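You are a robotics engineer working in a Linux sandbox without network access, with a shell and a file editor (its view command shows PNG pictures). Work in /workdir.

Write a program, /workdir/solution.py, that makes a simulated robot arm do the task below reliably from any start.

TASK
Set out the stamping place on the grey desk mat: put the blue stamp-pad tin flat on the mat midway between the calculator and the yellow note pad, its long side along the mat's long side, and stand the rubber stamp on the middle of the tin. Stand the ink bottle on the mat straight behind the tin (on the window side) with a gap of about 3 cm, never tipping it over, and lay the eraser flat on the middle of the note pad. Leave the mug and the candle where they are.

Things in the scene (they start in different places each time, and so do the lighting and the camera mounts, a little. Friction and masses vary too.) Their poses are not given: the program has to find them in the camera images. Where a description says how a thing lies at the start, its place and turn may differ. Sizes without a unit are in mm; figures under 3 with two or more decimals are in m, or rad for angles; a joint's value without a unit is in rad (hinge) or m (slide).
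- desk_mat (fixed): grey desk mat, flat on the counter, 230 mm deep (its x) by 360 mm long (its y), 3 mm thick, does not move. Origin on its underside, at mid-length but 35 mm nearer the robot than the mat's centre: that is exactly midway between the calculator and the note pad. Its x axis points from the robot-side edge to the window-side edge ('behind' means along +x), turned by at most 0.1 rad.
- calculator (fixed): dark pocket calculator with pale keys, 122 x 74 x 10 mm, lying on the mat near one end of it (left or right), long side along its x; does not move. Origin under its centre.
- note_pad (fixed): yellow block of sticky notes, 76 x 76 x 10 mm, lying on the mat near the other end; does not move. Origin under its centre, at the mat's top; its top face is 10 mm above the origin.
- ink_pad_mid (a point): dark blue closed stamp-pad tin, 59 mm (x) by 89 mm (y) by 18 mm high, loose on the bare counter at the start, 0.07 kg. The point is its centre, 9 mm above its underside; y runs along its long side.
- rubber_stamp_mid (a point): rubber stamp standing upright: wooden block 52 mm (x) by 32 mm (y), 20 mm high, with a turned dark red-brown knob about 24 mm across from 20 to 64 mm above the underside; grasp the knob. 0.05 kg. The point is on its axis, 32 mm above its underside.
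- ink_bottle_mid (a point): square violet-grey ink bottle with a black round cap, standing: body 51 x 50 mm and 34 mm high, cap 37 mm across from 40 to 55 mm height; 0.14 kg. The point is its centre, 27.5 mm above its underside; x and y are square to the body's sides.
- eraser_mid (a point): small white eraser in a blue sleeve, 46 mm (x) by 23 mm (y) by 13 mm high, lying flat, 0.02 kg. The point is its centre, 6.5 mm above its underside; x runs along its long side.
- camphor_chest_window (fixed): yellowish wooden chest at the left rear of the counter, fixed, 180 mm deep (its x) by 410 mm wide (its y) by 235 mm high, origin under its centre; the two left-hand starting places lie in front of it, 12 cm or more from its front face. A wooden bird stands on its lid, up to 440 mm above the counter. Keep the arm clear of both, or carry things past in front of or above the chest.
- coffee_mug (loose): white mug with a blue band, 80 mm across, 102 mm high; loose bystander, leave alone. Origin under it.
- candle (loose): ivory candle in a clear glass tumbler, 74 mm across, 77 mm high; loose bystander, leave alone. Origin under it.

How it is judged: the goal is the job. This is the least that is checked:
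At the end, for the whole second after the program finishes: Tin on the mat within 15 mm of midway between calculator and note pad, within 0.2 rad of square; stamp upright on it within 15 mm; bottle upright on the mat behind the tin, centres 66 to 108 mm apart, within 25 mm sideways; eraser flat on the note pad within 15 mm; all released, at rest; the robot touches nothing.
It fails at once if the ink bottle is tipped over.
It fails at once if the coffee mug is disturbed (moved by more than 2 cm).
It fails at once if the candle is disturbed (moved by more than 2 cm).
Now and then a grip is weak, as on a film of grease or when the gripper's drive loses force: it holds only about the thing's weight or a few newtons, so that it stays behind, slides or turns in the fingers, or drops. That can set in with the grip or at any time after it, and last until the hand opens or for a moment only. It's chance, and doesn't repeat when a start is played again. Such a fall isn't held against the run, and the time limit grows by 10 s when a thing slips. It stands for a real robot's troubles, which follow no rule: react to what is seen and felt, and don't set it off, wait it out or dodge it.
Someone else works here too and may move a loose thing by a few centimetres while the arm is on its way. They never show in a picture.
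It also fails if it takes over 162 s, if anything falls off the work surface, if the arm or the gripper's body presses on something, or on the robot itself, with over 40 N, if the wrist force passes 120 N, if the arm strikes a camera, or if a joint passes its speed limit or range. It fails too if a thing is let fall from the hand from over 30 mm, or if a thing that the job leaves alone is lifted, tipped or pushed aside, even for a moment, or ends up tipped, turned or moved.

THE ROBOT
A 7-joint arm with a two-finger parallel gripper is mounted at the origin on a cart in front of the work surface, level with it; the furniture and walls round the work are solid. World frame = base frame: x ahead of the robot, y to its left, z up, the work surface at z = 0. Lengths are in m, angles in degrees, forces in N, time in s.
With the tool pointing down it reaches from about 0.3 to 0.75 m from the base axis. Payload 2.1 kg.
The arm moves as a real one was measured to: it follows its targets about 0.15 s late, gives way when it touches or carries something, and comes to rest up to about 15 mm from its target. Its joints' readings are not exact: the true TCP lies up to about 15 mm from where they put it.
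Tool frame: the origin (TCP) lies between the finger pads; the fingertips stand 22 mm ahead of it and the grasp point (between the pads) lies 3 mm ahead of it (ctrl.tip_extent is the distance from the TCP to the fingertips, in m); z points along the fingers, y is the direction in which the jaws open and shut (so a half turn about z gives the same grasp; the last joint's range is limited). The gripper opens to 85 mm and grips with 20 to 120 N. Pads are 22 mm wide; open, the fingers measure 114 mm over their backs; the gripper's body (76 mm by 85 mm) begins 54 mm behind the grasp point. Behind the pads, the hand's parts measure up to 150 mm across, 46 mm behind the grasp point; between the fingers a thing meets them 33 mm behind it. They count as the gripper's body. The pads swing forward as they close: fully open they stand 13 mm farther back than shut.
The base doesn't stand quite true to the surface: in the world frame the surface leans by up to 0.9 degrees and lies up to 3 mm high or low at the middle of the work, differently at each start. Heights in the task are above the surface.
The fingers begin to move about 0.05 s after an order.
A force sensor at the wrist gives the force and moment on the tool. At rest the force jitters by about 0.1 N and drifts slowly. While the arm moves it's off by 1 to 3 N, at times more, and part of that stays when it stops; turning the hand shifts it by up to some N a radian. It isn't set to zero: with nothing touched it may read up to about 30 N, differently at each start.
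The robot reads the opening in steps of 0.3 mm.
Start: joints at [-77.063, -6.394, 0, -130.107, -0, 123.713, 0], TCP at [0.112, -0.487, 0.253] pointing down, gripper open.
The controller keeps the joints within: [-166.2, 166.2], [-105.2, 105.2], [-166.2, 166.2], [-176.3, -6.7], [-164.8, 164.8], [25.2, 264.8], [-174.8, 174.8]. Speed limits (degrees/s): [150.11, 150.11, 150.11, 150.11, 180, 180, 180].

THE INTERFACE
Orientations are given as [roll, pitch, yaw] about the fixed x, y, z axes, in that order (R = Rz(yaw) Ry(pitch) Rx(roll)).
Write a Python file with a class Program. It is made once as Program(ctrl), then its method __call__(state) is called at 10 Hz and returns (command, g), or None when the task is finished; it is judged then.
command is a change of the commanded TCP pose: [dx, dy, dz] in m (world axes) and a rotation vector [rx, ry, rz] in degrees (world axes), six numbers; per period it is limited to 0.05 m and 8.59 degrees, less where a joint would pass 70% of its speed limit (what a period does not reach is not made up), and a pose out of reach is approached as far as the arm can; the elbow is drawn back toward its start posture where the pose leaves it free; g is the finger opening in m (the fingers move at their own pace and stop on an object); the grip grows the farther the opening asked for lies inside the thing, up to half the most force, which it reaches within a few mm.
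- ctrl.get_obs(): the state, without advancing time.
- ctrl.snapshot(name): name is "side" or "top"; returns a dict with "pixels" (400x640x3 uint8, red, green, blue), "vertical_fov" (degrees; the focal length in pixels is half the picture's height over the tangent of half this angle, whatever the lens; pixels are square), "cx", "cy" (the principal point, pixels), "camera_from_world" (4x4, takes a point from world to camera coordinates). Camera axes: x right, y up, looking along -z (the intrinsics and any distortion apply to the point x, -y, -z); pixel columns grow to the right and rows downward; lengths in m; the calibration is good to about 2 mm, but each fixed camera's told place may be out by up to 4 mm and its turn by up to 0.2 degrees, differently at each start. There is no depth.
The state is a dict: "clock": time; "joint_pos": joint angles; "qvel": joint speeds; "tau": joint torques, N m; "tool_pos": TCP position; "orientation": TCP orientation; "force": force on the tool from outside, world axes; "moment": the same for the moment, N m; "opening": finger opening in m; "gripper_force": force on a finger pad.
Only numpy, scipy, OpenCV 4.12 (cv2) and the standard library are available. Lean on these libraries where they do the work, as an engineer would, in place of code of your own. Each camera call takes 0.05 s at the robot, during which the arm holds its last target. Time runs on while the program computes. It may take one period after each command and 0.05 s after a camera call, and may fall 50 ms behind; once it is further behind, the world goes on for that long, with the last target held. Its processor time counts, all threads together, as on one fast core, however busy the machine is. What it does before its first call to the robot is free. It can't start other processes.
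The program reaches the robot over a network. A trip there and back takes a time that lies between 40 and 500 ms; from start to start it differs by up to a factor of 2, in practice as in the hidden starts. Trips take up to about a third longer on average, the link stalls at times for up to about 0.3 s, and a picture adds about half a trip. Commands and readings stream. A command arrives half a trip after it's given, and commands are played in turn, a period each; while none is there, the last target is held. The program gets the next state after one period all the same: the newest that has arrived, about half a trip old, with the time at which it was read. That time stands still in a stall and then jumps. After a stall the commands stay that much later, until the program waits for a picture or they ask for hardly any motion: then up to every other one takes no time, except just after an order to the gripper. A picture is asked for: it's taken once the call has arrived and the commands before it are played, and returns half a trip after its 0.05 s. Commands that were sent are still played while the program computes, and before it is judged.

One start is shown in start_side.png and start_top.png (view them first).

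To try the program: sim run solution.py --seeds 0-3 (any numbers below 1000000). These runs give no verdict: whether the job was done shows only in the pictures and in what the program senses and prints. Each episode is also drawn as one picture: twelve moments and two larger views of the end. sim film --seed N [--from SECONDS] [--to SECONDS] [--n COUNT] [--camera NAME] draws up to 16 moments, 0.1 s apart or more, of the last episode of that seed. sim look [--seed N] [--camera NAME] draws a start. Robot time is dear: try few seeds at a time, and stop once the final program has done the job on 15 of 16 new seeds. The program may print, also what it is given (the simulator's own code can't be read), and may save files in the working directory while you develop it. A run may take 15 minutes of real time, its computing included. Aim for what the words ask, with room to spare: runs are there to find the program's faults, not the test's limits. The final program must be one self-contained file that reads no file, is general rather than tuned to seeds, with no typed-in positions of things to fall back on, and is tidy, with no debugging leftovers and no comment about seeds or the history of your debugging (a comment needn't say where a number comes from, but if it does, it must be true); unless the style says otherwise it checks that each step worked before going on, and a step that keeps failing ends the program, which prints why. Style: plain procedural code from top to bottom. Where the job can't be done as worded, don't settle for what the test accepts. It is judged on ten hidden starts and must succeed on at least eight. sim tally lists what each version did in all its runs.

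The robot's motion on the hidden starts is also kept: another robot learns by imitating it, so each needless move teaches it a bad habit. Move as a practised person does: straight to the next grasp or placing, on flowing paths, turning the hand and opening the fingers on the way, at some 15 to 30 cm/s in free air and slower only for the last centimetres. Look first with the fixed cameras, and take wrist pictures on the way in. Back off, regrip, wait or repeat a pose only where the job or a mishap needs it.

View /workdir/start_side.png

View /workdir/start_top.png

```bash
cd /workdir; ls -la; sim --help; sim run --help; sim look --help; sim film --help; nproc; python3 -c "import cv2,scipy,numpy;print(cv2.__version__,scipy.__version__,numpy.__version__)"
```

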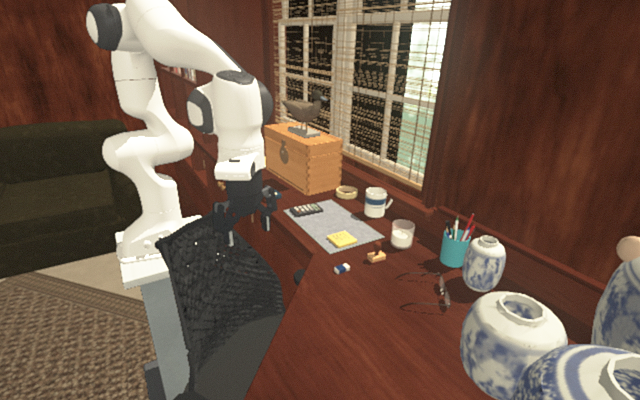

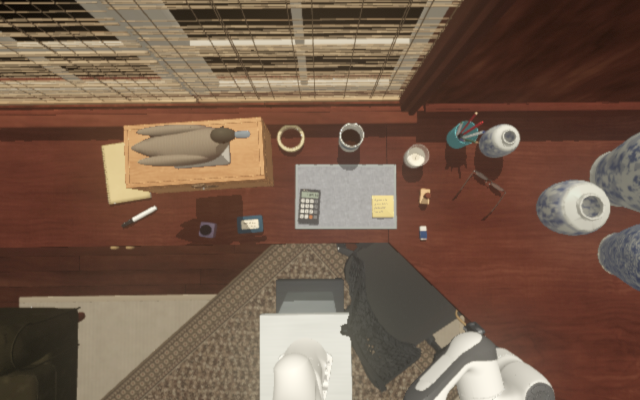

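```text
total 752
drwxr-xr-x  3 agent agent   4096 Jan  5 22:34 .
drwxr-xr-x 23 root  root    4096 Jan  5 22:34 ..
drwxr-xr-x  2 agent agent   4096 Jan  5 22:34 pics
-rw-r--r--  1 agent agent 442275 Jan  1  1970 start_side.png
-rw-r--r--  1 agent agent 311708 Jan  1  1970 start_top.png
usage: sim [-h] {run,look,film,tally} ...

positional arguments:
  {run,look,film,tally}

options:
  -h, --help            show this help message and exit
usage: sim run [-h] [--seeds SEEDS] [--film] program

positional arguments:
  program

options:
  -h, --help     show this help message and exit
  --seeds SEEDS
  --film
usage: sim look [-h] [--seed SEED] [--camera CAMERA]

options:
  -h, --help       show this help message and exit
  --seed SEED
  --camera CAMERA
usage: sim film [-h] [--seed SEED] [--from START] [--to STOP] [--n N]
                [--camera CAMERA]

options:
  -h, --help       show this help message and exit
  --seed SEED
  --from START
  --to STOP
  --n N
  --camera CAMERA
4
4.12.0 1.16.1 2.3.5
```

```bash
cd /workdir; for s in 0 1 2; do sim look --seed $s; done; sim look --seed 3 --camera top; ls -la pics; sim tally; python3 -c "
import cv2,glob
for f in glob.glob('pics/*'): print(f,cv2.imread(f).shape)"
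```

```text
picture: /workdir/pics/look_1.png
picture: /workdir/pics/look_2.png
picture: /workdir/pics/look_3.png
picture: /workdir/pics/look_4.png
total 1660
drwxr-xr-x 2 agent agent   4096 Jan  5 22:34 .
drwxr-xr-x 3 agent agent   4096 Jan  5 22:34 ..
-rw-r--r-- 1 agent agent 448733 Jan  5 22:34 look_1.png
-rw-r--r-- 1 agent agent 450160 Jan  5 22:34 look_2.png
-rw-r--r-- 1 agent agent 452279 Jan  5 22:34 look_3.png
-rw-r--r-- 1 agent agent 333601 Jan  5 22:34 look_4.png
no runs yet
pics/look_4.png (400, 640, 3)
pics/look_3.png (400, 640, 3)
pics/look_1.png (400, 640, 3)
pics/look_2.png (400, 640, 3)
```

```bash
cd /workdir; mkdir -p data dev; cat > dev/probe.py <<'E'
import numpy as np, pickle, glob
class Program:
    def __init__(s, ctrl): s.c=ctrl
    def __call__(s, st):
        d={'st':st,'top':s.c.snapshot('top'),'side':s.c.snapshot('side'),'top2':s.c.snapshot('top')}
        n=len(glob.glob('/workdir/data/start_*.pkl'))
        pickle.dump(d,open('/workdir/data/start_%d.pkl'%n,'wb'))
        print(n,st, s.c.tip_extent,[a for a in dir(s.c) if a[0]!='_'], s.c.get_obs()['clock'])
        for k in('top','side'): print({a:b for a,b in d[k].items() if a!='pixels'})
        return None
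E
sim run dev/probe.py --seeds 0-7; ls data pics
```

```text
seed 0: ran (1.82 s)
  peaks (forces smoothed over 0.04 s; joint_speed as a share of its limit): {'wrist_N': 0.04, 'joint_speed': 0.0}
  printed:
    1 {'clock': 0.0, 'joint_pos': array([-7.70629672e+01, -6.06409640e+00,  2.78206559e-04, -1.30064930e+02,
           -4.63303677e-06,  1.23721687e+02,  2.75985122e-04]), 'qvel': array([-0.05923036,  0.02467396, -0.03716187,  0.01850457,  0.02918466,
            0.0780549 , -0.0417358 ]), 'tau': array([ -0.09111721, -27.95975223,  -0.14621129,  23.66298304,
             0.66291255,   2.58933016,  -0.0438437 ]), 'tool_pos': array([ 0.11191494, -0.48718848,  0.2507817 ]), 'orientation': array([179.99996542,   0.27914626, -77.06296407]), 'force': array([ 2.56910254,  4.83607064, -8.0939277 ]), 'moment': array([ 0.16187643, -0.00578109,  0.04602847]), 'gripper_force': 0.0, 'opening': 0.085428} 0.022 ['PlanningError', 'get_obs', 'snapshot', 'tip_extent'] 0.4833
    {'vertical_fov': 55.38897104856804, 'cx': 321.46256093989155, 'cy': 197.11795799285304, 'camera_from_world': array([[ 0.00410396, -0.99996996, -0.0065755 , -0.03358433],
           [ 0.99757277,  0.00363687,  0.06953658, -0.57422553],
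           [-0.06951058, -0.00684491,  0.99755773, -1.32972689],
           [ 0.        ,  0.        ,  0.        ,  1.        ]])}
    {'vertical_fov': 58.71664740369969, 'cx': 317.02345872473836, 'cy': 199.9535121127011, 'camera_from_world': array([[ 0.83348512, -0.55197357, -0.02505476, -0.49512748],
           [ 0.24703699,  0.33170096,  0.91046537, -0.16944641],
           [-0.49424213, -0.76504879,  0.4128257 , -1.20096452],
           [ 0.        ,  0.        ,  0.        ,  1.        ]])}
seed 1: ran (1.72 s)
  peaks (forces smoothed over 0.04 s; joint_speed as a share of its limit): {'wrist_N': 0.08, 'joint_speed': 0.0}
  printed:
    0 {'clock': 0.0, 'joint_pos': array([-7.70627872e+01, -6.06462189e+00,  2.97447982e-05, -1.30065218e+02,
            5.49624973e-05,  1.23721956e+02, -7.81978602e-05]), 'qvel': array([-0.04438658, -0.01291215,  0.05415875,  0.0032899 ,  0.02158707,
            0.02427836,  0.09105747]), 'tau': array([  0.29635919, -28.06337597,   0.29476972,  23.66908413,
             0.71158136,   2.59556876,  -0.04472293]), 'tool_pos': array([ 0.11191456, -0.4871885 ,  0.25078443]), 'orientation': array([-179.9999572 ,    0.27863964,  -77.06270997]), 'force': array([ 0.69206155, -4.68290967, -2.08908598]), 'moment': array([ 0.01265152, -0.01417031,  0.01911061]), 'gripper_force': 0.0, 'opening': 0.085428} 0.022 ['PlanningError', 'get_obs', 'snapshot', 'tip_extent'] 0.4
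    {'vertical_fov': 55.38897104856804, 'cx': 321.46256093989155, 'cy': 197.11795799285304, 'camera_from_world': array([[-0.01928023, -0.99978136,  0.00809375, -0.04090018],
           [ 0.99928226, -0.01900533,  0.0327682 , -0.54433534],
           [-0.03260721,  0.00871972,  0.99943021, -1.34384201],
           [ 0.        ,  0.        ,  0.        ,  1.        ]])}
    {'vertical_fov': 58.71664740369969, 'cx': 317.02345872473836, 'cy': 199.9535121127011, 'camera_from_world': array([[ 0.83941485, -0.54315455, -0.0191272 , -0.50287485],
           [ 0.26096815,  0.37194148,  0.89081713, -0.15429151],
           [-0.47673718, -0.75275671,  0.45395924, -1.20759412],
           [ 0.        ,  0.        ,  0.        ,  1.        ]])}
seed 2: ran (1.84 s)
  peaks (forces smoothed over 0.04 s; joint_speed as a share of its limit): {'wrist_N': 0.1, 'joint_speed': 0.0}
  printed:
    3 {'clock': 0.0, 'joint_pos': array([-7.70625607e+01, -6.06375551e+00,  1.43043624e-04, -1.30064902e+02,
           -1.42984395e-04,  1.23722341e+02,  2.90026501e-05]), 'qvel': array([ 0.04030229, -0.02810391,  0.02288236, -0.09994912,  0.00659299,
            0.02749043,  0.16523882]), 'tau': array([ -0.18202925, -27.92042105,  -0.29811156,  23.67417166,
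             0.67697795,   2.59596919,  -0.10108081]), 'tool_pos': array([ 0.11191747, -0.48719063,  0.25077994]), 'orientation': array([179.99986621,   0.27880547, -77.06236817]), 'force': array([-0.19299479, -1.7248373 , -6.96529547]), 'moment': array([ 0.02781719, -0.1038421 ,  0.02359424]), 'gripper_force': 0.0, 'opening': 0.085428} 0.022 ['PlanningError', 'get_obs', 'snapshot', 'tip_extent'] 0.5
    {'vertical_fov': 55.38897104856804, 'cx': 321.46256093989155, 'cy': 197.11795799285304, 'camera_from_world': array([[-0.02907011, -0.99946848, -0.01475436, -0.02768299],
           [ 0.9972052 , -0.03001427,  0.06841739, -0.55868867],
           [-0.06882386, -0.01272422,  0.99754768, -1.35170149],
           [ 0.        ,  0.        ,  0.        ,  1.        ]])}
    {'vertical_fov': 58.71664740369969, 'cx': 317.02345872473836, 'cy': 199.9535121127011, 'camera_from_world': array([[ 0.84266291, -0.53800551, -0.02166307, -0.49827943],
           [ 0.23554026,  0.33214373,  0.91334623, -0.18557961],
           [-0.48419005, -0.77474552,  0.40660716, -1.2029579 ],
           [ 0.        ,  0.        ,  0.        ,  1.        ]])}
seed 3: ran (1.92 s)
  peaks (forces smoothed over 0.04 s; joint_speed as a share of its limit): {'wrist_N': 0.05, 'joint_speed': 0.0}
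  printed:
    2 {'clock': 0.0, 'joint_pos': array([-7.70627271e+01, -6.06464899e+00, -3.28495404e-05, -1.30064931e+02,
            2.72167060e-04,  1.23721921e+02,  9.16874872e-05]), 'qvel': array([-0.00340989,  0.05414351,  0.00890009, -0.05625055, -0.00154479,
           -0.06214917,  0.01726582]), 'tau': array([ -0.40600321, -28.11638968,  -0.571458  ,  23.54324114,
             0.66832208,   2.60880703,  -0.03285457]), 'tool_pos': array([ 0.11191559, -0.48719022,  0.25078687]), 'orientation': array([-179.99977134,    0.27836177,  -77.06300253]), 'force': array([2.30470721, 0.04325159, 0.31781098]), 'moment': array([-0.00433923, -0.03312474,  0.01355172]), 'gripper_force': 0.0, 'opening': 0.085428} 0.022 ['PlanningError', 'get_obs', 'snapshot', 'tip_extent'] 0.5667
    {'vertical_fov': 55.38897104856804, 'cx': 321.46256093989155, 'cy': 197.11795799285304, 'camera_from_world': array([[-0.01249339, -0.99988344, -0.00877647, -0.03584034],
           [ 0.99762303, -0.01305903,  0.06765915, -0.55476616],
           [-0.06776588, -0.00791031,  0.99766989, -1.34465611],
           [ 0.        ,  0.        ,  0.        ,  1.        ]])}
    {'vertical_fov': 58.71664740369969, 'cx': 317.02345872473836, 'cy': 199.9535121127011, 'camera_from_world': array([[ 0.84633438, -0.53134508,  0.03728961, -0.50215789],
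           [ 0.1937921 ,  0.37237177,  0.90762541, -0.1285748 ],
           [-0.4961479 , -0.76092816,  0.41812151, -1.20750145],
           [ 0.        ,  0.        ,  0.        ,  1.        ]])}
seed 4: ran (1.78 s)
  peaks (forces smoothed over 0.04 s; joint_speed as a share of its limit): {'wrist_N': 0.06, 'joint_speed': 0.0}
  printed:
    6 {'clock': 0.0, 'joint_pos': array([-7.70627521e+01, -6.06486192e+00,  9.76934992e-05, -1.30064929e+02,
            7.94441534e-05,  1.23721799e+02, -2.85540477e-04]), 'qvel': array([-0.02330036,  0.01041017, -0.022039  ,  0.02003087,  0.01338167,
           -0.00799444, -0.02773338]), 'tau': array([  0.22544295, -28.22135552,   0.13525185,  23.59177843,
             0.65136867,   2.64328887,  -0.11373842]), 'tool_pos': array([ 0.11191586, -0.48718992,  0.25078856]), 'orientation': array([-179.99994307,    0.27826798,  -77.06241359]), 'force': array([-5.79545723, -0.53249563, -1.72557724]), 'moment': array([-0.02115432,  0.15587394,  0.06191777]), 'gripper_force': 0.0, 'opening': 0.085428} 0.022 ['PlanningError', 'get_obs', 'snapshot', 'tip_extent'] 0.4417
    {'vertical_fov': 55.38897104856804, 'cx': 321.46256093989155, 'cy': 197.11795799285304, 'camera_from_world': array([[-0.03153274, -0.99945779,  0.00947715, -0.0357783 ],
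           [ 0.99751273, -0.03087051,  0.06336698, -0.58242741],
           [-0.06304005,  0.01145171,  0.99794529, -1.32704744],
           [ 0.        ,  0.        ,  0.        ,  1.        ]])}
    {'vertical_fov': 58.71664740369969, 'cx': 317.02345872473836, 'cy': 199.9535121127011, 'camera_from_world': array([[ 0.83861054, -0.54454257,  0.01434412, -0.51431835],
           [ 0.22549359,  0.37099591,  0.90084109, -0.16724487],
           [-0.49586793, -0.75222033,  0.43391194, -1.20119607],
           [ 0.        ,  0.        ,  0.        ,  1.        ]])}
seed 5: ran (1.81 s)
  peaks (forces smoothed over 0.04 s; joint_speed as a share of its limit): {'wrist_N': 0.07, 'joint_speed': 0.0}
  printed:
    5 {'clock': 0.0, 'joint_pos': array([-7.70626955e+01, -6.06361254e+00,  4.63708497e-05, -1.30065185e+02,
            1.11957746e-04,  1.23721943e+02, -3.32841642e-04]), 'qvel': array([-0.03410862, -0.03489425,  0.01681037,  0.01291104,  0.0216448 ,
           -0.08965889, -0.05894444]), 'tau': array([-8.20002318e-02, -2.78975386e+01, -1.77619836e-01,  2.36295584e+01,
            6.44060220e-01,  2.58915175e+00, -2.24501255e-02]), 'tool_pos': array([ 0.11191535, -0.48718702,  0.25077586]), 'orientation': array([-179.99991046,    0.27962884,  -77.06237871]), 'force': array([ 1.06432603, -5.6727861 , -1.12450721]), 'moment': array([-0.37814646, -0.03001423, -0.19183879]), 'gripper_force': 0.0, 'opening': 0.085428} 0.022 ['PlanningError', 'get_obs', 'snapshot', 'tip_extent'] 0.4667
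    {'vertical_fov': 55.38897104856804, 'cx': 321.46256093989155, 'cy': 197.11795799285304, 'camera_from_world': array([[-0.01851882, -0.99977345, -0.01049332, -0.03641783],
           [ 0.99684571, -0.01927263,  0.07698833, -0.56483936],
           [-0.07717313, -0.00903449,  0.99697677, -1.34747906],
           [ 0.        ,  0.        ,  0.        ,  1.        ]])}
    {'vertical_fov': 58.71664740369969, 'cx': 317.02345872473836, 'cy': 199.9535121127011, 'camera_from_world': array([[ 0.85244112, -0.52215601, -0.02640532, -0.48705101],
           [ 0.23608292,  0.33936894,  0.91054576, -0.16591129],
           [-0.4664858 , -0.78242049,  0.41256416, -1.20857576],
           [ 0.        ,  0.        ,  0.        ,  1.        ]])}
seed 6: ran (1.95 s)
  peaks (forces smoothed over 0.04 s; joint_speed as a share of its limit): {'wrist_N': 0.05, 'joint_speed': 0.0}
  printed:
    4 {'clock': 0.0, 'joint_pos': array([-7.70629778e+01, -6.06451865e+00,  4.95729056e-05, -1.30065122e+02,
           -2.16029024e-04,  1.23722158e+02, -2.26188469e-05]), 'qvel': array([ 0.00870857,  0.00061151, -0.03691712,  0.02498534, -0.01078467,
           -0.02454011, -0.04077043]), 'tau': array([  0.2830308 , -27.99167315,   0.19572819,  23.64293806,
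             0.62110915,   2.61239888,  -0.0817654 ]), 'tool_pos': array([ 0.11191266, -0.48719041,  0.25078458]), 'orientation': array([179.99981578,   0.27844605, -77.06278593]), 'force': array([-2.48241122,  6.46789341,  0.71158235]), 'moment': array([ 0.20817982,  0.09793241, -0.16274796]), 'gripper_force': 0.0, 'opening': 0.085428} 0.022 ['PlanningError', 'get_obs', 'snapshot', 'tip_extent'] 0.6
    {'vertical_fov': 55.38897104856804, 'cx': 321.46256093989155, 'cy': 197.11795799285304, 'camera_from_world': array([[ 0.02303615, -0.99971076, -0.00690918, -0.06590682],
           [ 0.99832495,  0.02263624,  0.05324375, -0.55326993],
           [-0.05307195, -0.00812413,  0.99855764, -1.36313363],
           [ 0.        ,  0.        ,  0.        ,  1.        ]])}
    {'vertical_fov': 58.71664740369969, 'cx': 317.02345872473836, 'cy': 199.9535121127011, 'camera_from_world': array([[ 0.8467122 , -0.53201605, -0.00611285, -0.49328843],
           [ 0.23414328,  0.36227679,  0.90218205, -0.16484791],
           [-0.47776079, -0.76531984,  0.43131216, -1.22366813],
           [ 0.        ,  0.        ,  0.        ,  1.        ]])}
seed 7: ran (1.8 s)
  peaks (forces smoothed over 0.04 s; joint_speed as a share of its limit): {'wrist_N': 0.05, 'joint_speed': 0.0}
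  printed:
    7 {'clock': 0.0, 'joint_pos': array([-7.70629341e+01, -6.06364497e+00,  1.13762422e-05, -1.30065238e+02,
            8.28441015e-05,  1.23721968e+02, -4.57457172e-05]), 'qvel': array([-0.00307548,  0.01092856,  0.05190695, -0.05457449,  0.02958688,
            0.00529758,  0.0538929 ]), 'tau': array([ -0.19877285, -27.93734596,  -0.46797403,  23.73867336,
             0.64648183,   2.53722564,  -0.03984891]), 'tool_pos': array([ 0.1119129 , -0.48718736,  0.25077576]), 'orientation': array([-179.9999323 ,    0.27962457,  -77.06292304]), 'force': array([ 1.36568932, -4.53644338,  0.4902246 ]), 'moment': array([-0.11258328, -0.03337237, -0.03081192]), 'gripper_force': 0.0, 'opening': 0.085428} 0.022 ['PlanningError', 'get_obs', 'snapshot', 'tip_extent'] 0.4667
    {'vertical_fov': 55.38897104856804, 'cx': 321.46256093989155, 'cy': 197.11795799285304, 'camera_from_world': array([[-0.01680908, -0.99975648,  0.01429805, -0.05860605],
           [ 0.99825363, -0.01597043,  0.05687383, -0.55185493],
           [-0.05663163,  0.01522908,  0.99827899, -1.32767722],
           [ 0.        ,  0.        ,  0.        ,  1.        ]])}
    {'vertical_fov': 58.71664740369969, 'cx': 317.02345872473836, 'cy': 199.9535121127011, 'camera_from_world': array([[ 0.85026222, -0.52599909,  0.01947106, -0.50117971],
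           [ 0.19260019,  0.34533315,  0.91850432, -0.14215656],
           [-0.48985644, -0.77721939,  0.39493126, -1.21431314],
           [ 0.        ,  0.        ,  0.        ,  1.        ]])}
8 run
data:
start_0.pkl
start_1.pkl
start_2.pkl
start_3.pkl
start_4.pkl
start_5.pkl
start_6.pkl
start_7.pkl

pics:
look_1.png
look_2.png
look_3.png
look_4.png
```

```bash
cd /workdir; cat > dev/u.py <<'E'
import numpy as np, pickle, cv2
def load(n): return pickle.load(open('/workdir/data/start_%d.pkl'%n,'rb'))
def proj(c,P):
    P=np.asarray(P,float);T=c['camera_from_world'];q=P@T[:3,:3].T+T[:3,3]
    f=200/np.tan(np.radians(c['vertical_fov'])/2)
    return np.stack([c['cx']+f*q[...,0]/-q[...,2],c['cy']+f*q[...,1]/q[...,2]],-1)
def ortho(c,x0,x1,y0,y1,z,res):
    X,Y=np.meshgrid(np.arange(x1,x0,-res),np.arange(y1,y0,-res),indexing='ij')
    uv=proj(c,np.stack([X,Y,0*X+z],-1)).astype('f4')
    return cv2.remap(c['pixels'],uv[...,0],uv[...,1],cv2.INTER_CUBIC)
def save(n,im): cv2.imwrite('/workdir/pics/'+n,im[...,::-1])
E
cd dev; python3 -c "
from u import *
ims=[ortho(load(i)['top'],.32,.75,-.58,.48,0.01,.001) for i in range(8)]
save('a.png',np.vstack([np.hstack(ims[i:i+2]) for i in range(0,8,2)]))
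ims=[cv2.resize(load(i)['side']['pixels'][150:300,200:450],None,fx=4,fy=4,interpolation=cv2.INTER_CUBIC) for i in range(6)]
save('b.png',np.vstack([np.hstack(ims[i:i+2]) for i in range(0,6,2)]))
save('c.png',cv2.resize(load(0)['top']['pixels'],None,fx=3,fy=3,interpolation=cv2.INTER_CUBIC))
for k in ('top','side'): print(np.linalg.inv(load(0)[k]['camera_from_world'])[:3,3])
d=load(0);print((d['top']['pixels']*1.-d['top2']['pixels']).std())
"
```

View /workdir/pics/a.png

View /workdir/pics/b.png

View /workdir/pics/c.png

```text
[ 0.49933715 -0.03951858  1.36124422]
[-0.11331923 -1.12477593  0.67602544]
0.7291060866017703
```

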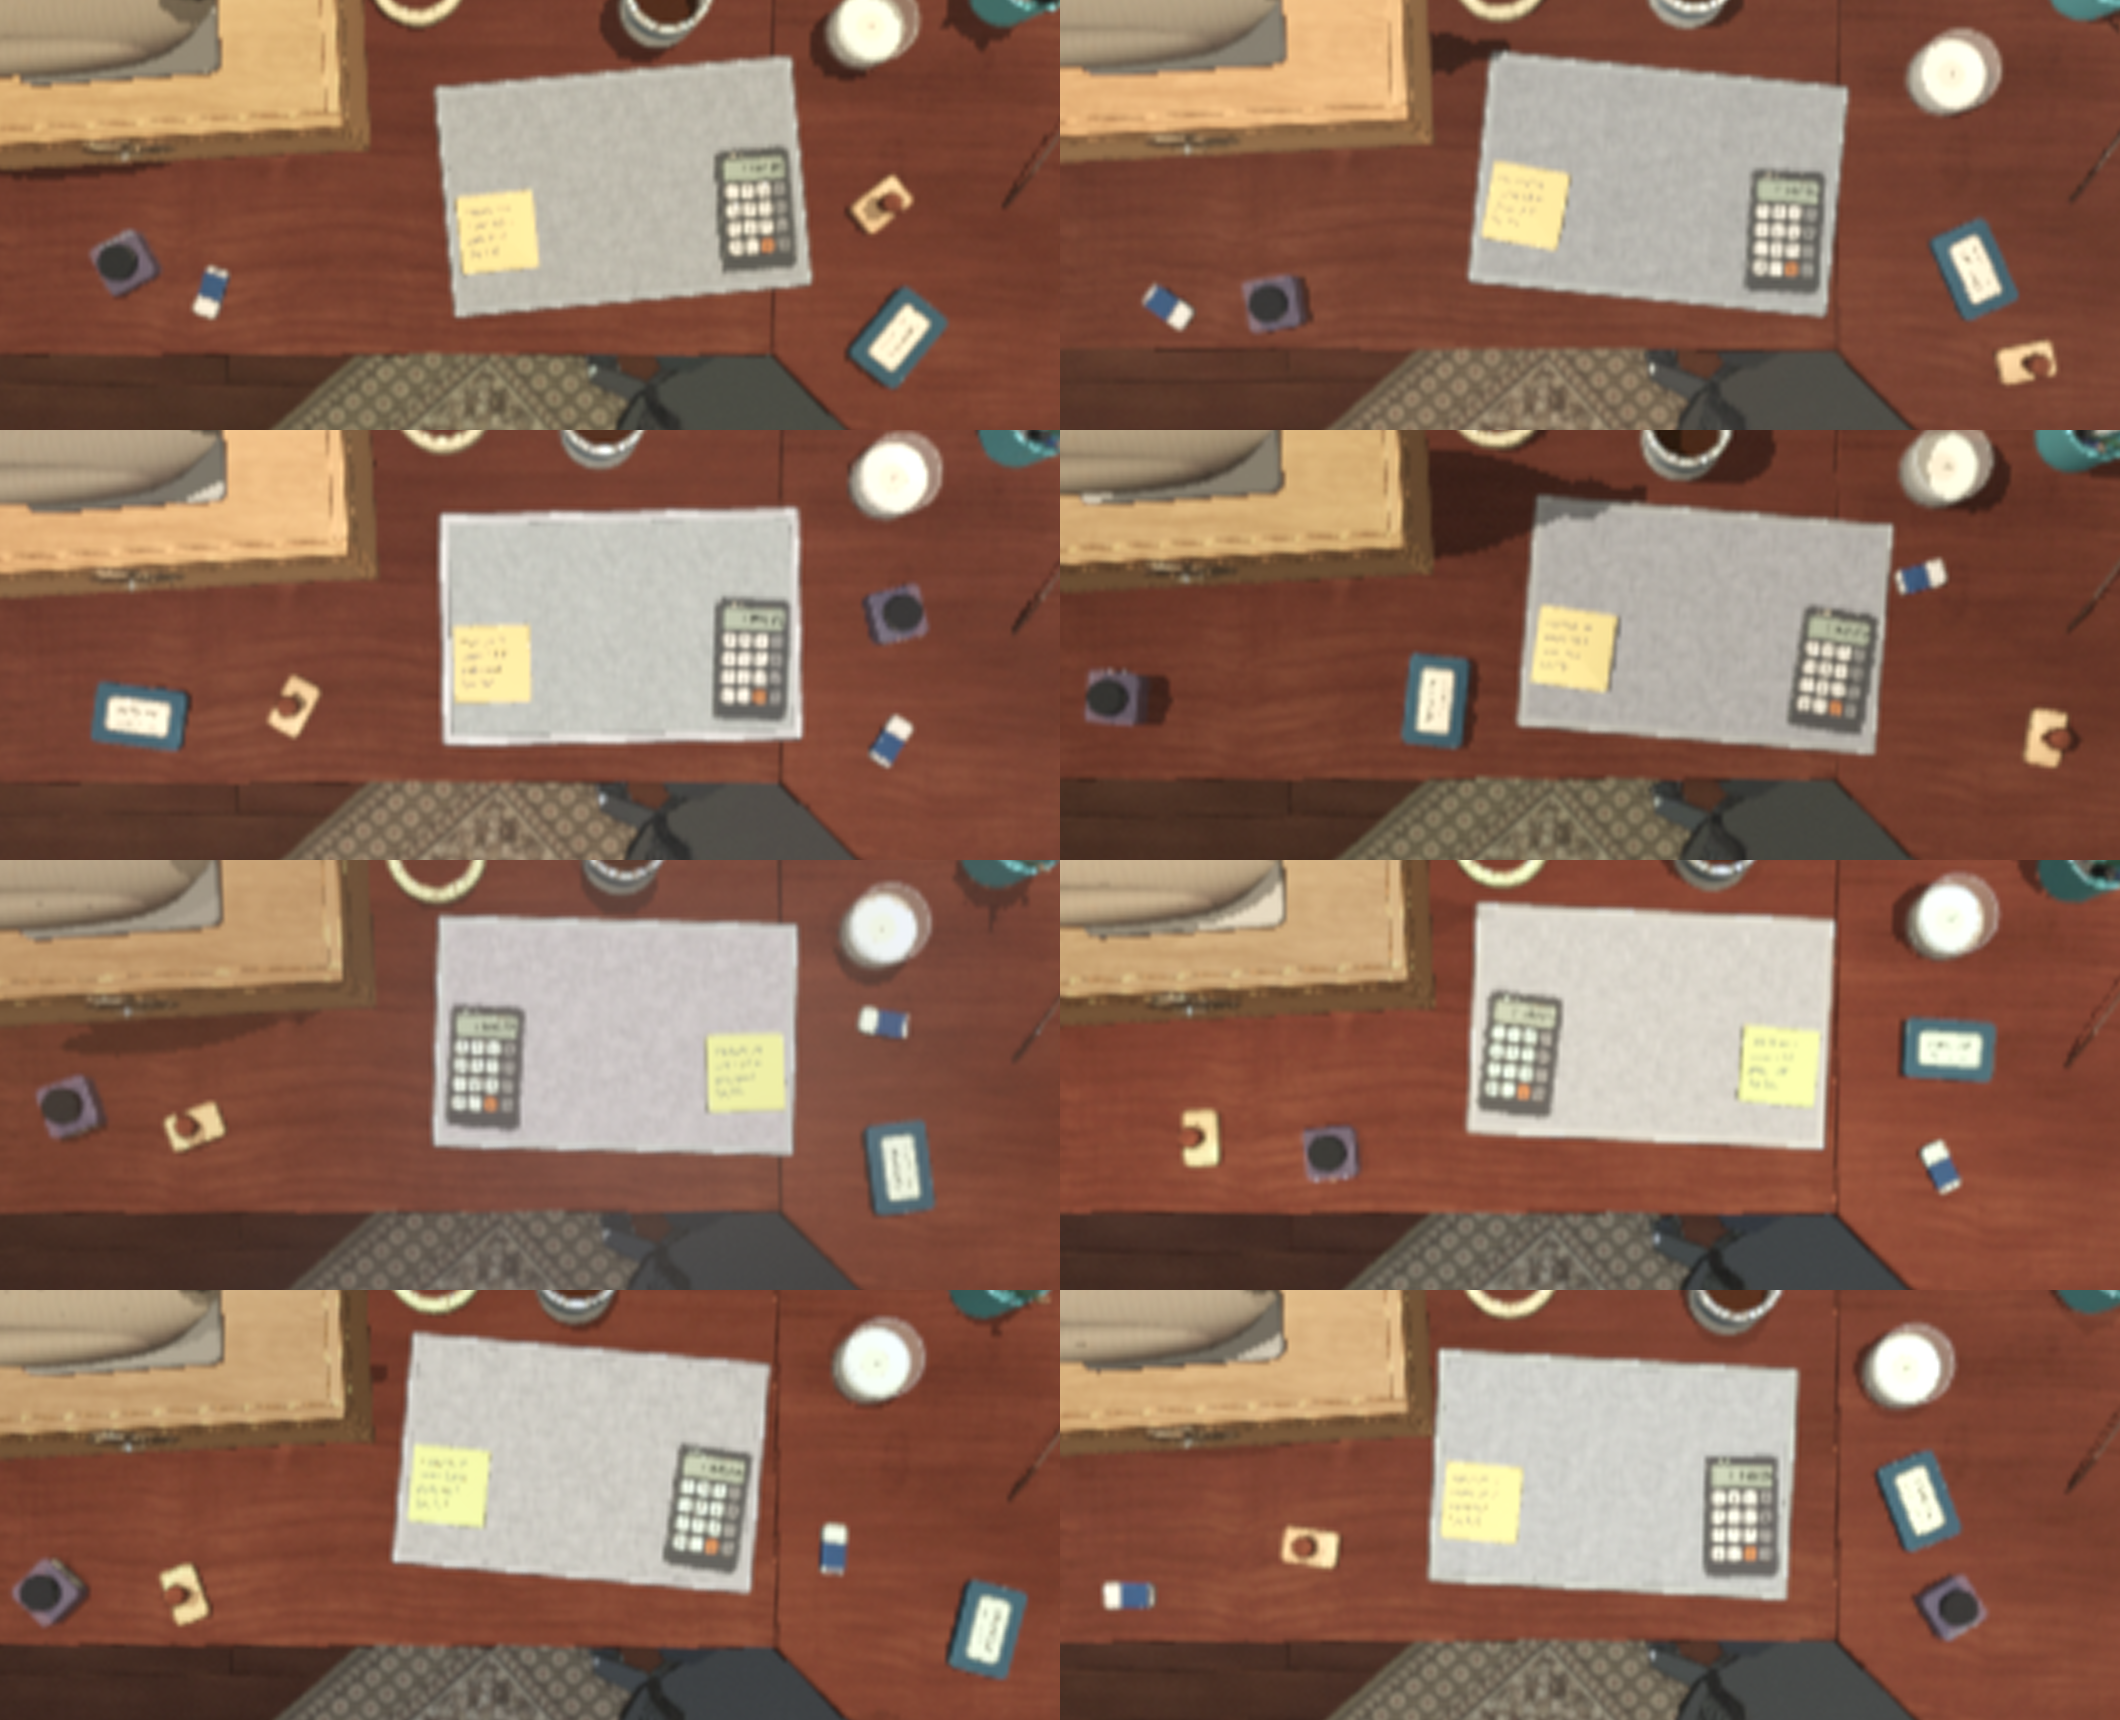

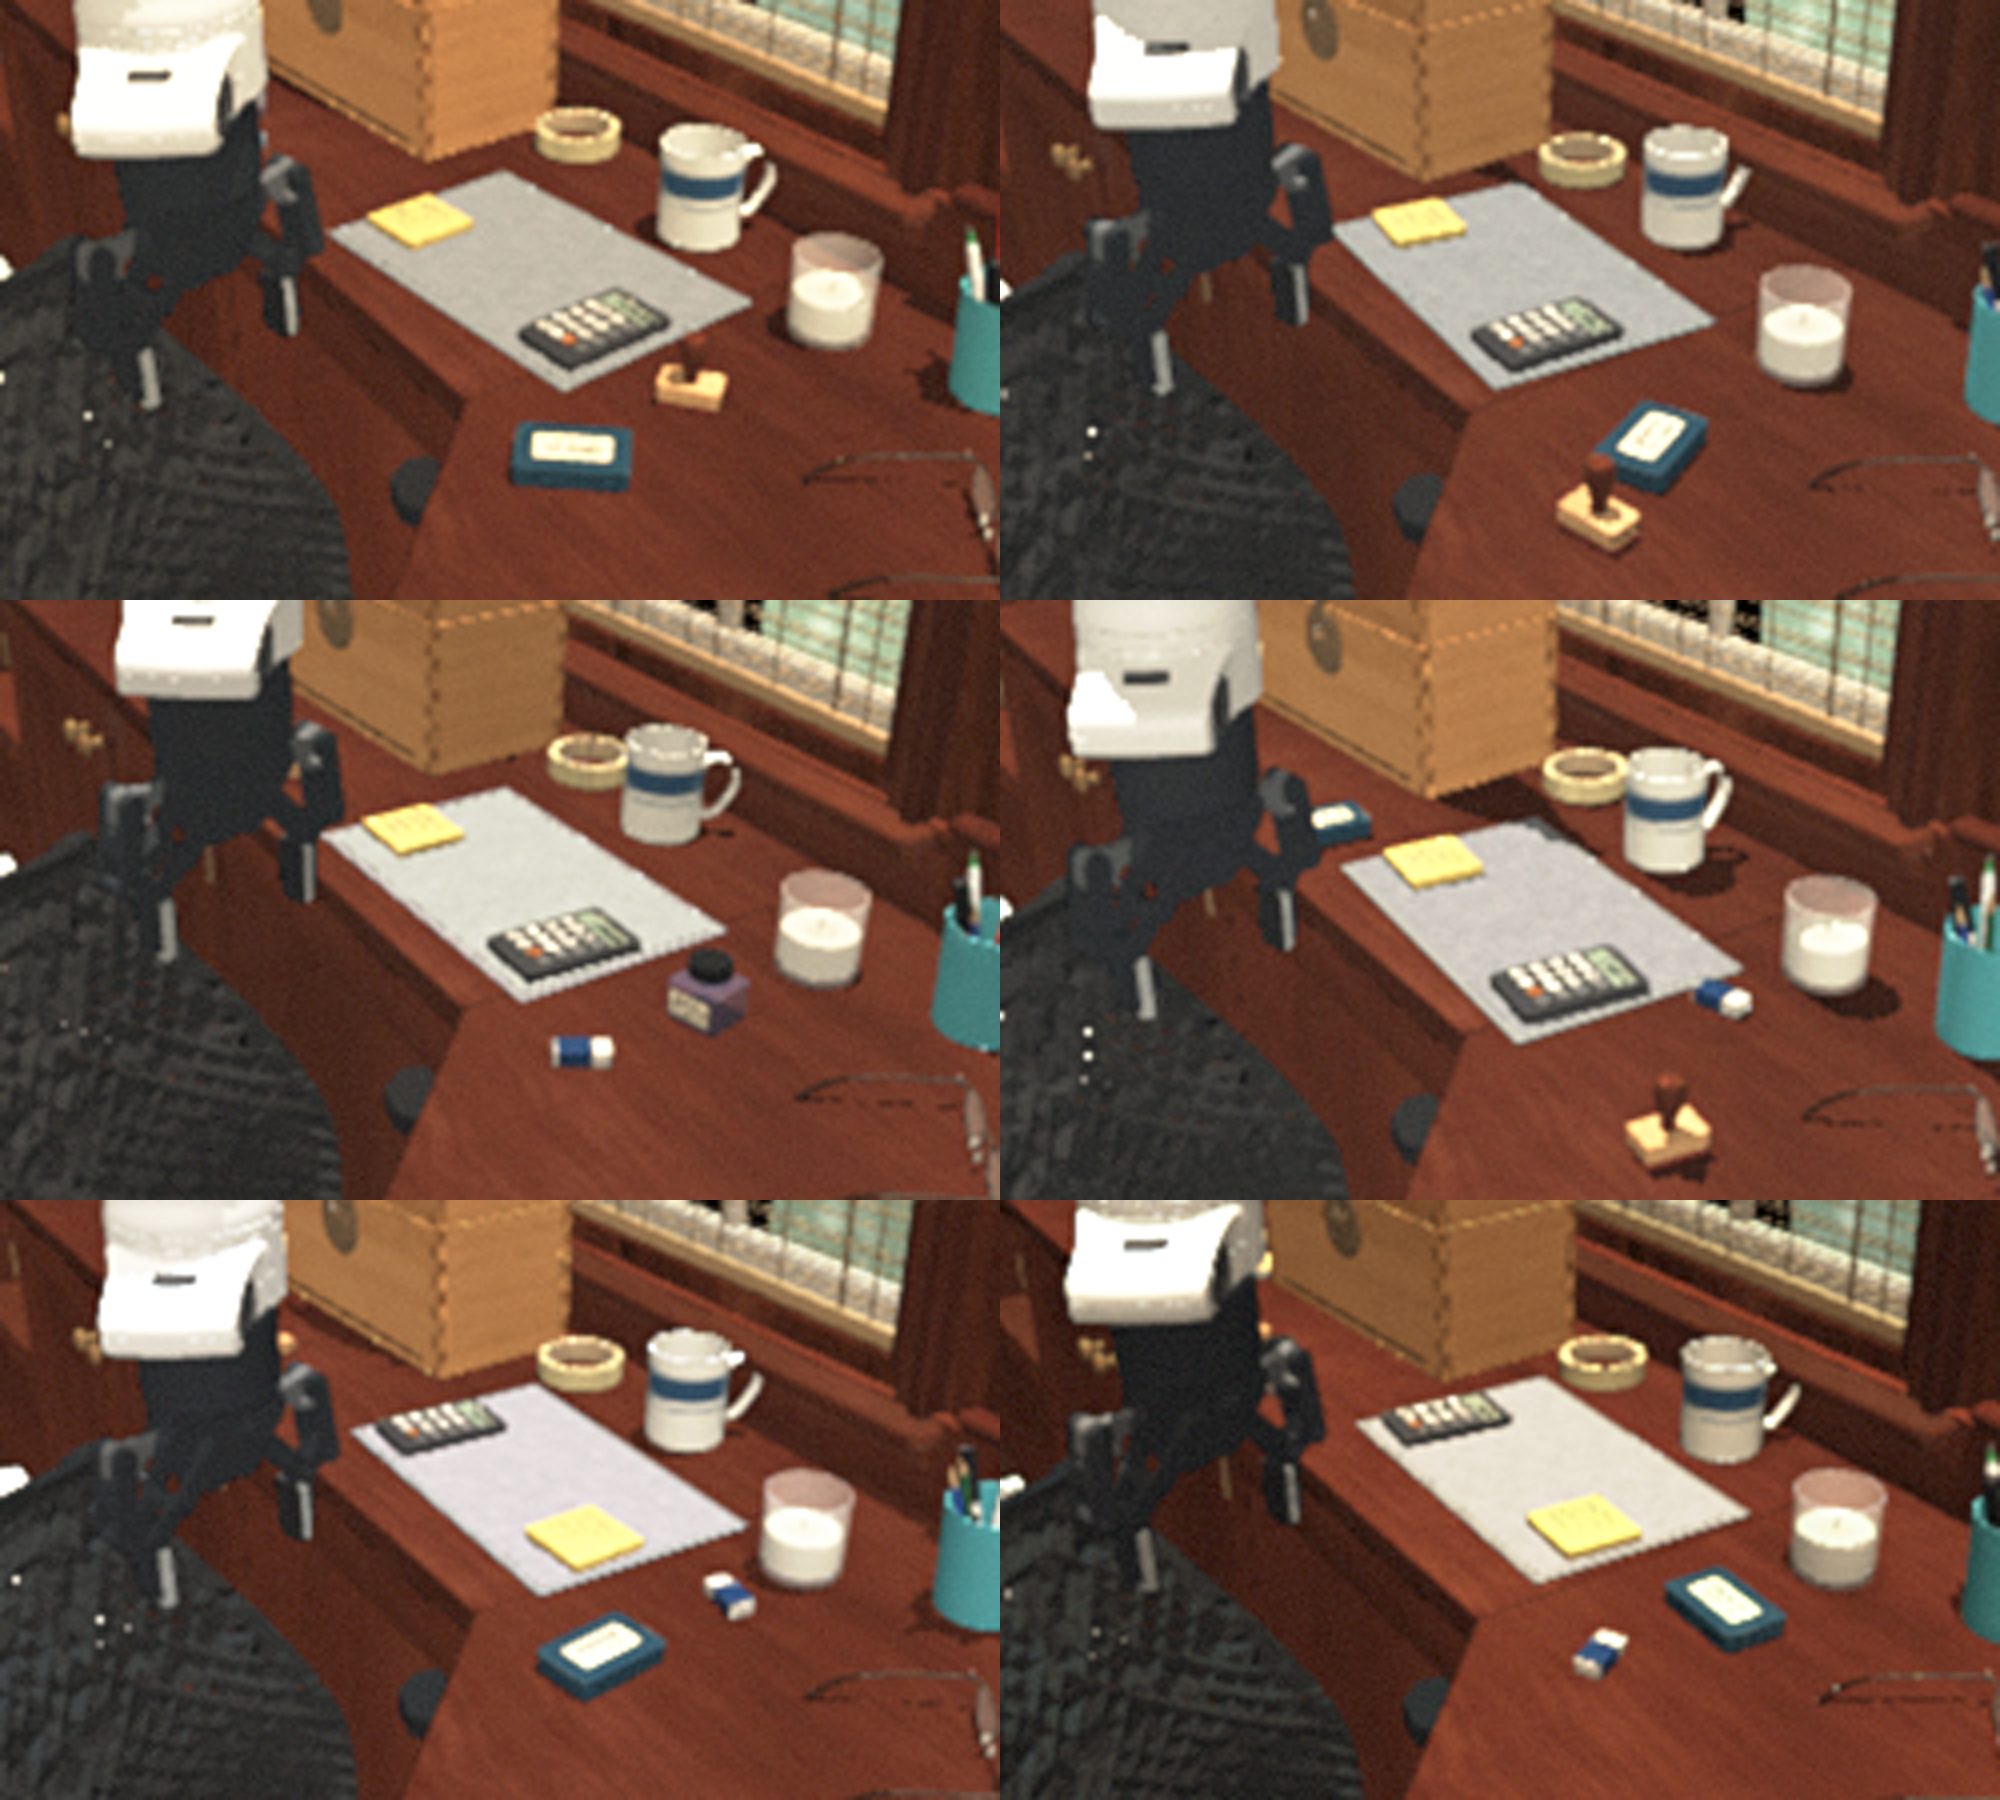

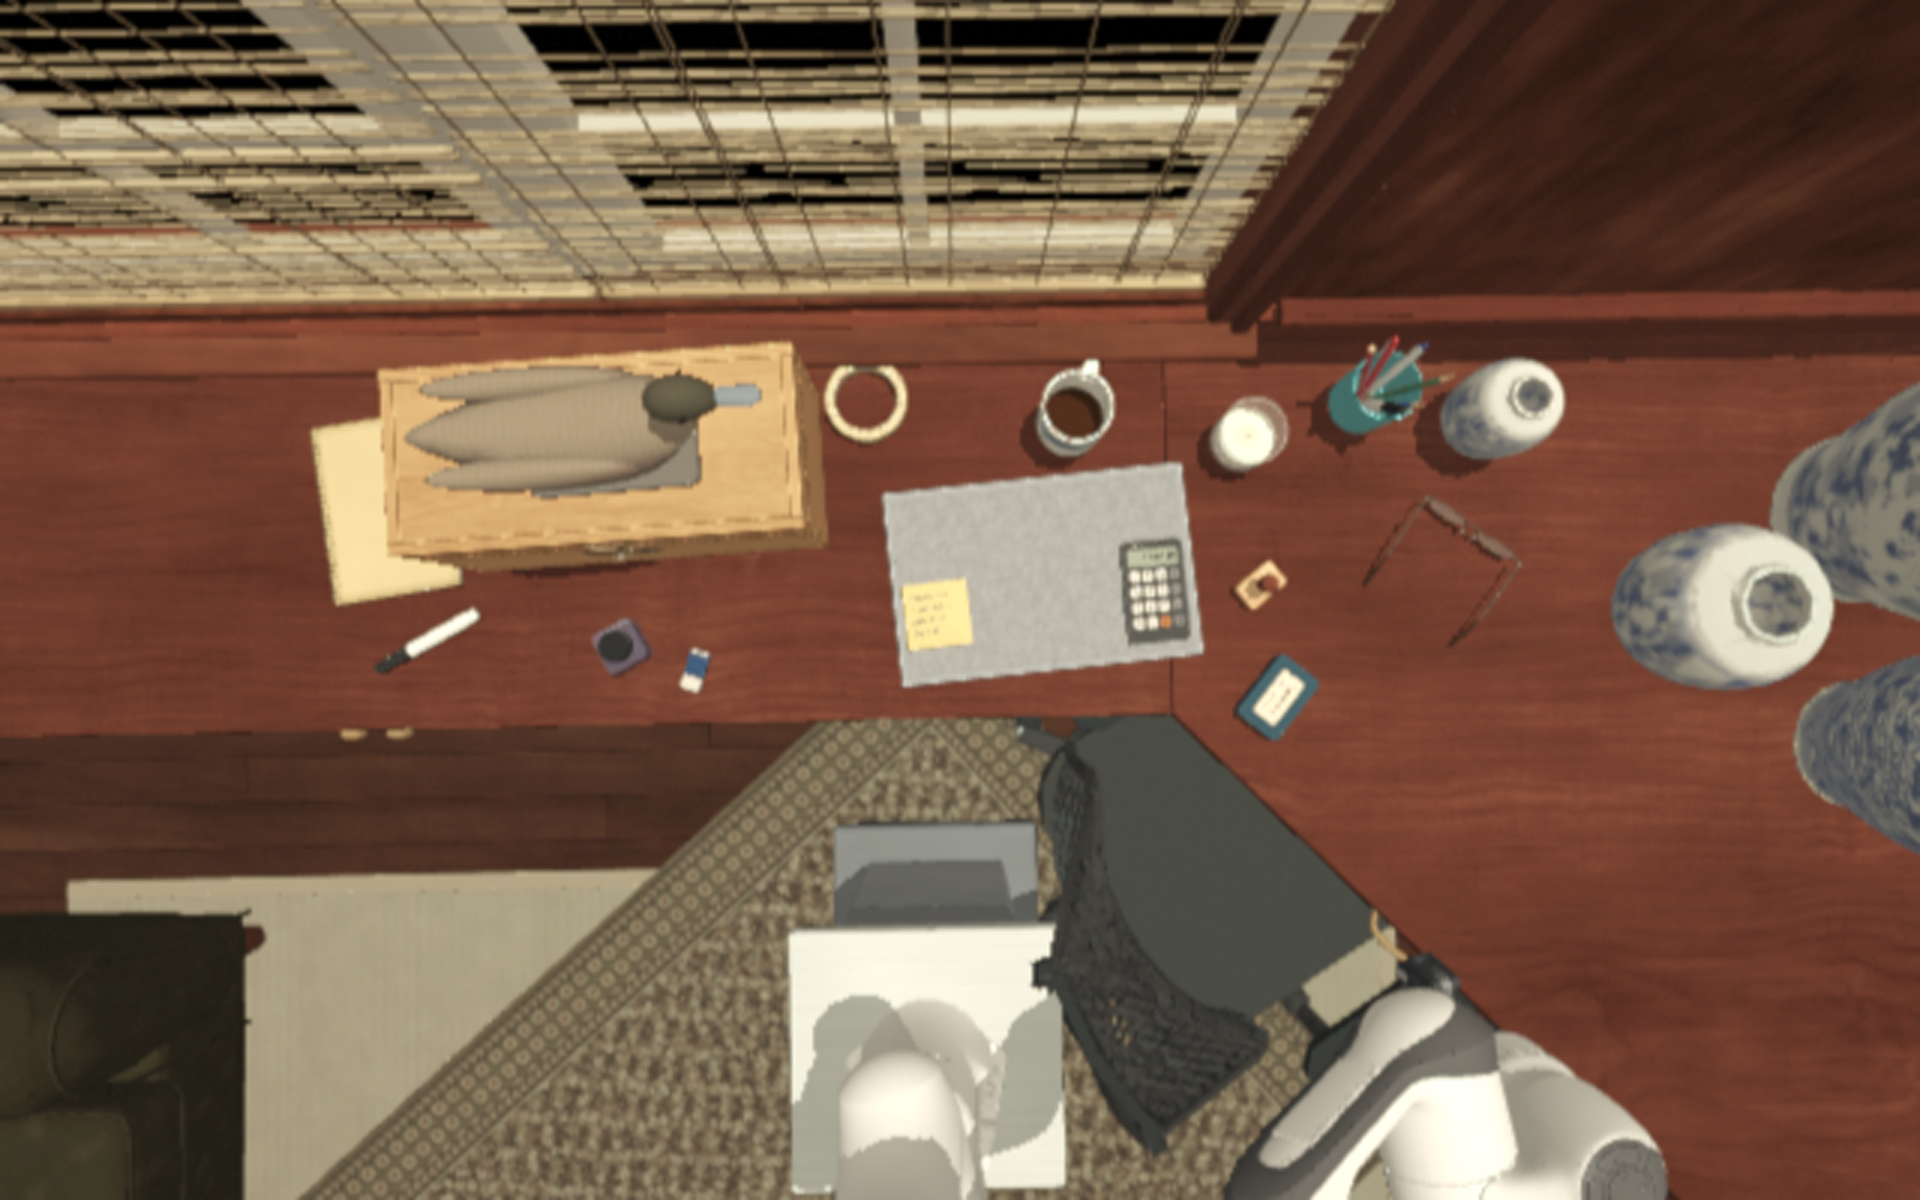

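```bash
cd /workdir; cat > dev/probe2.py <<'E'
import numpy as np, pickle, glob
from scipy.spatial.transform import Rotation as Ro
class Program:
    def __init__(s, ctrl): s.c=ctrl; s.g=s.run(); s.log=[]; s.shots=[]
    def __call__(s, st):
        s.st=st
        r=next(s.g,None)
        s.log.append((st,s.p.copy(),s.o))
        if r is None: pickle.dump((s.log,s.shots),open('/workdir/data/p2_%d.pkl'%int(abs(s.shots[0]['top']['camera_from_world'][0,3])*1e6),'wb'))
        return r
    def move(s,t,v=.25):
        t=np.array(t,float);a=s.p.copy();n=int(max(np.linalg.norm((t-a)[:3])/v,abs(t-a)[3]/70)*15)+4
        for i in range(1,n+1):
            u=i/n;yield s.to(a+(t-a)*u*u*(3-2*u))
    def to(s,q):
        d=q-s.p;s.p=q;return np.r_[d[:3],0,0,d[3]],s.o
    def wait(s,n):
        for i in range(n): yield s.to(s.p)
    def shot(s):
        d={'top':s.c.snapshot('top'),'side':s.c.snapshot('side')};d['st']=s.c.get_obs();s.shots.append(d)
    def run(s):
        s.p=np.r_[s.st['tool_pos'],s.st['orientation'][2]];s.o=.085
        s.shot()
        for t in [(.41,-.45,.12,-60),(.55,-.38,.13,20),(.5,-.14,.07,-90),(.46,.15,.12,-40),(.45,.4,.12,90),(.52,0,.07,30),(.6,-.14,.07,0),(.52,-.14,.06,0)]:
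            yield from s.move(t); yield from s.wait(8); s.shot()
        for d in [(.003,0,0,0)]*3+[(-.003,0,0,0)]*3+[(0,.003,0,0)]*3:
            yield s.to(s.p+d); yield from s.wait(4)
        s.o=0.03
        yield from s.wait(6)
        f=s.st['force'][2]
        while s.st['force'][2]-f<12 and s.p[2]>-.02: yield s.to(s.p+[0,0,-.002,0])
        yield from s.wait(4); s.shot()
        yield from s.move(s.p+[0,0,.06,0]); yield from s.wait(4); s.shot()
E
sim run dev/probe2.py --seeds 0-2; ls data pics; python3 -c "import matplotlib"
```

```text
seed 0: ran (37.89 s)
  peaks (forces smoothed over 0.04 s; joint_speed as a share of its limit): {'wrist_N': 8.21, 'joint_speed': 0.38}
seed 1: ran (37.07 s)
  peaks (forces smoothed over 0.04 s; joint_speed as a share of its limit): {'wrist_N': 16.6, 'joint_speed': 0.38}
seed 2: ran (38.49 s)
  peaks (forces smoothed over 0.04 s; joint_speed as a share of its limit): {'wrist_N': 18.57, 'joint_speed': 0.38}; upsets: ['ink_pad was moved 19 mm at 11.7 s']
seed 0 drawn, picture: /workdir/pics/film_11_0.png
seed 1 drawn, picture: /workdir/pics/film_11_1.png
seed 2 drawn, picture: /workdir/pics/film_11_2.png
3 run
data:
p2_27682.pkl
p2_33584.pkl
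p2_40900.pkl
start_0.pkl
start_1.pkl
start_2.pkl
start_3.pkl
start_4.pkl
start_5.pkl
start_6.pkl
start_7.pkl

pics:
a.png
b.png
c.png
film_11_0.png
film_11_1.png
film_11_2.png
look_1.png
look_2.png
look_3.png
look_4.png
Traceback (most recent call last):
  File "<string>", line 1, in <module>
    import matplotlib
ModuleNotFoundError: No module named 'matplotlib'
```

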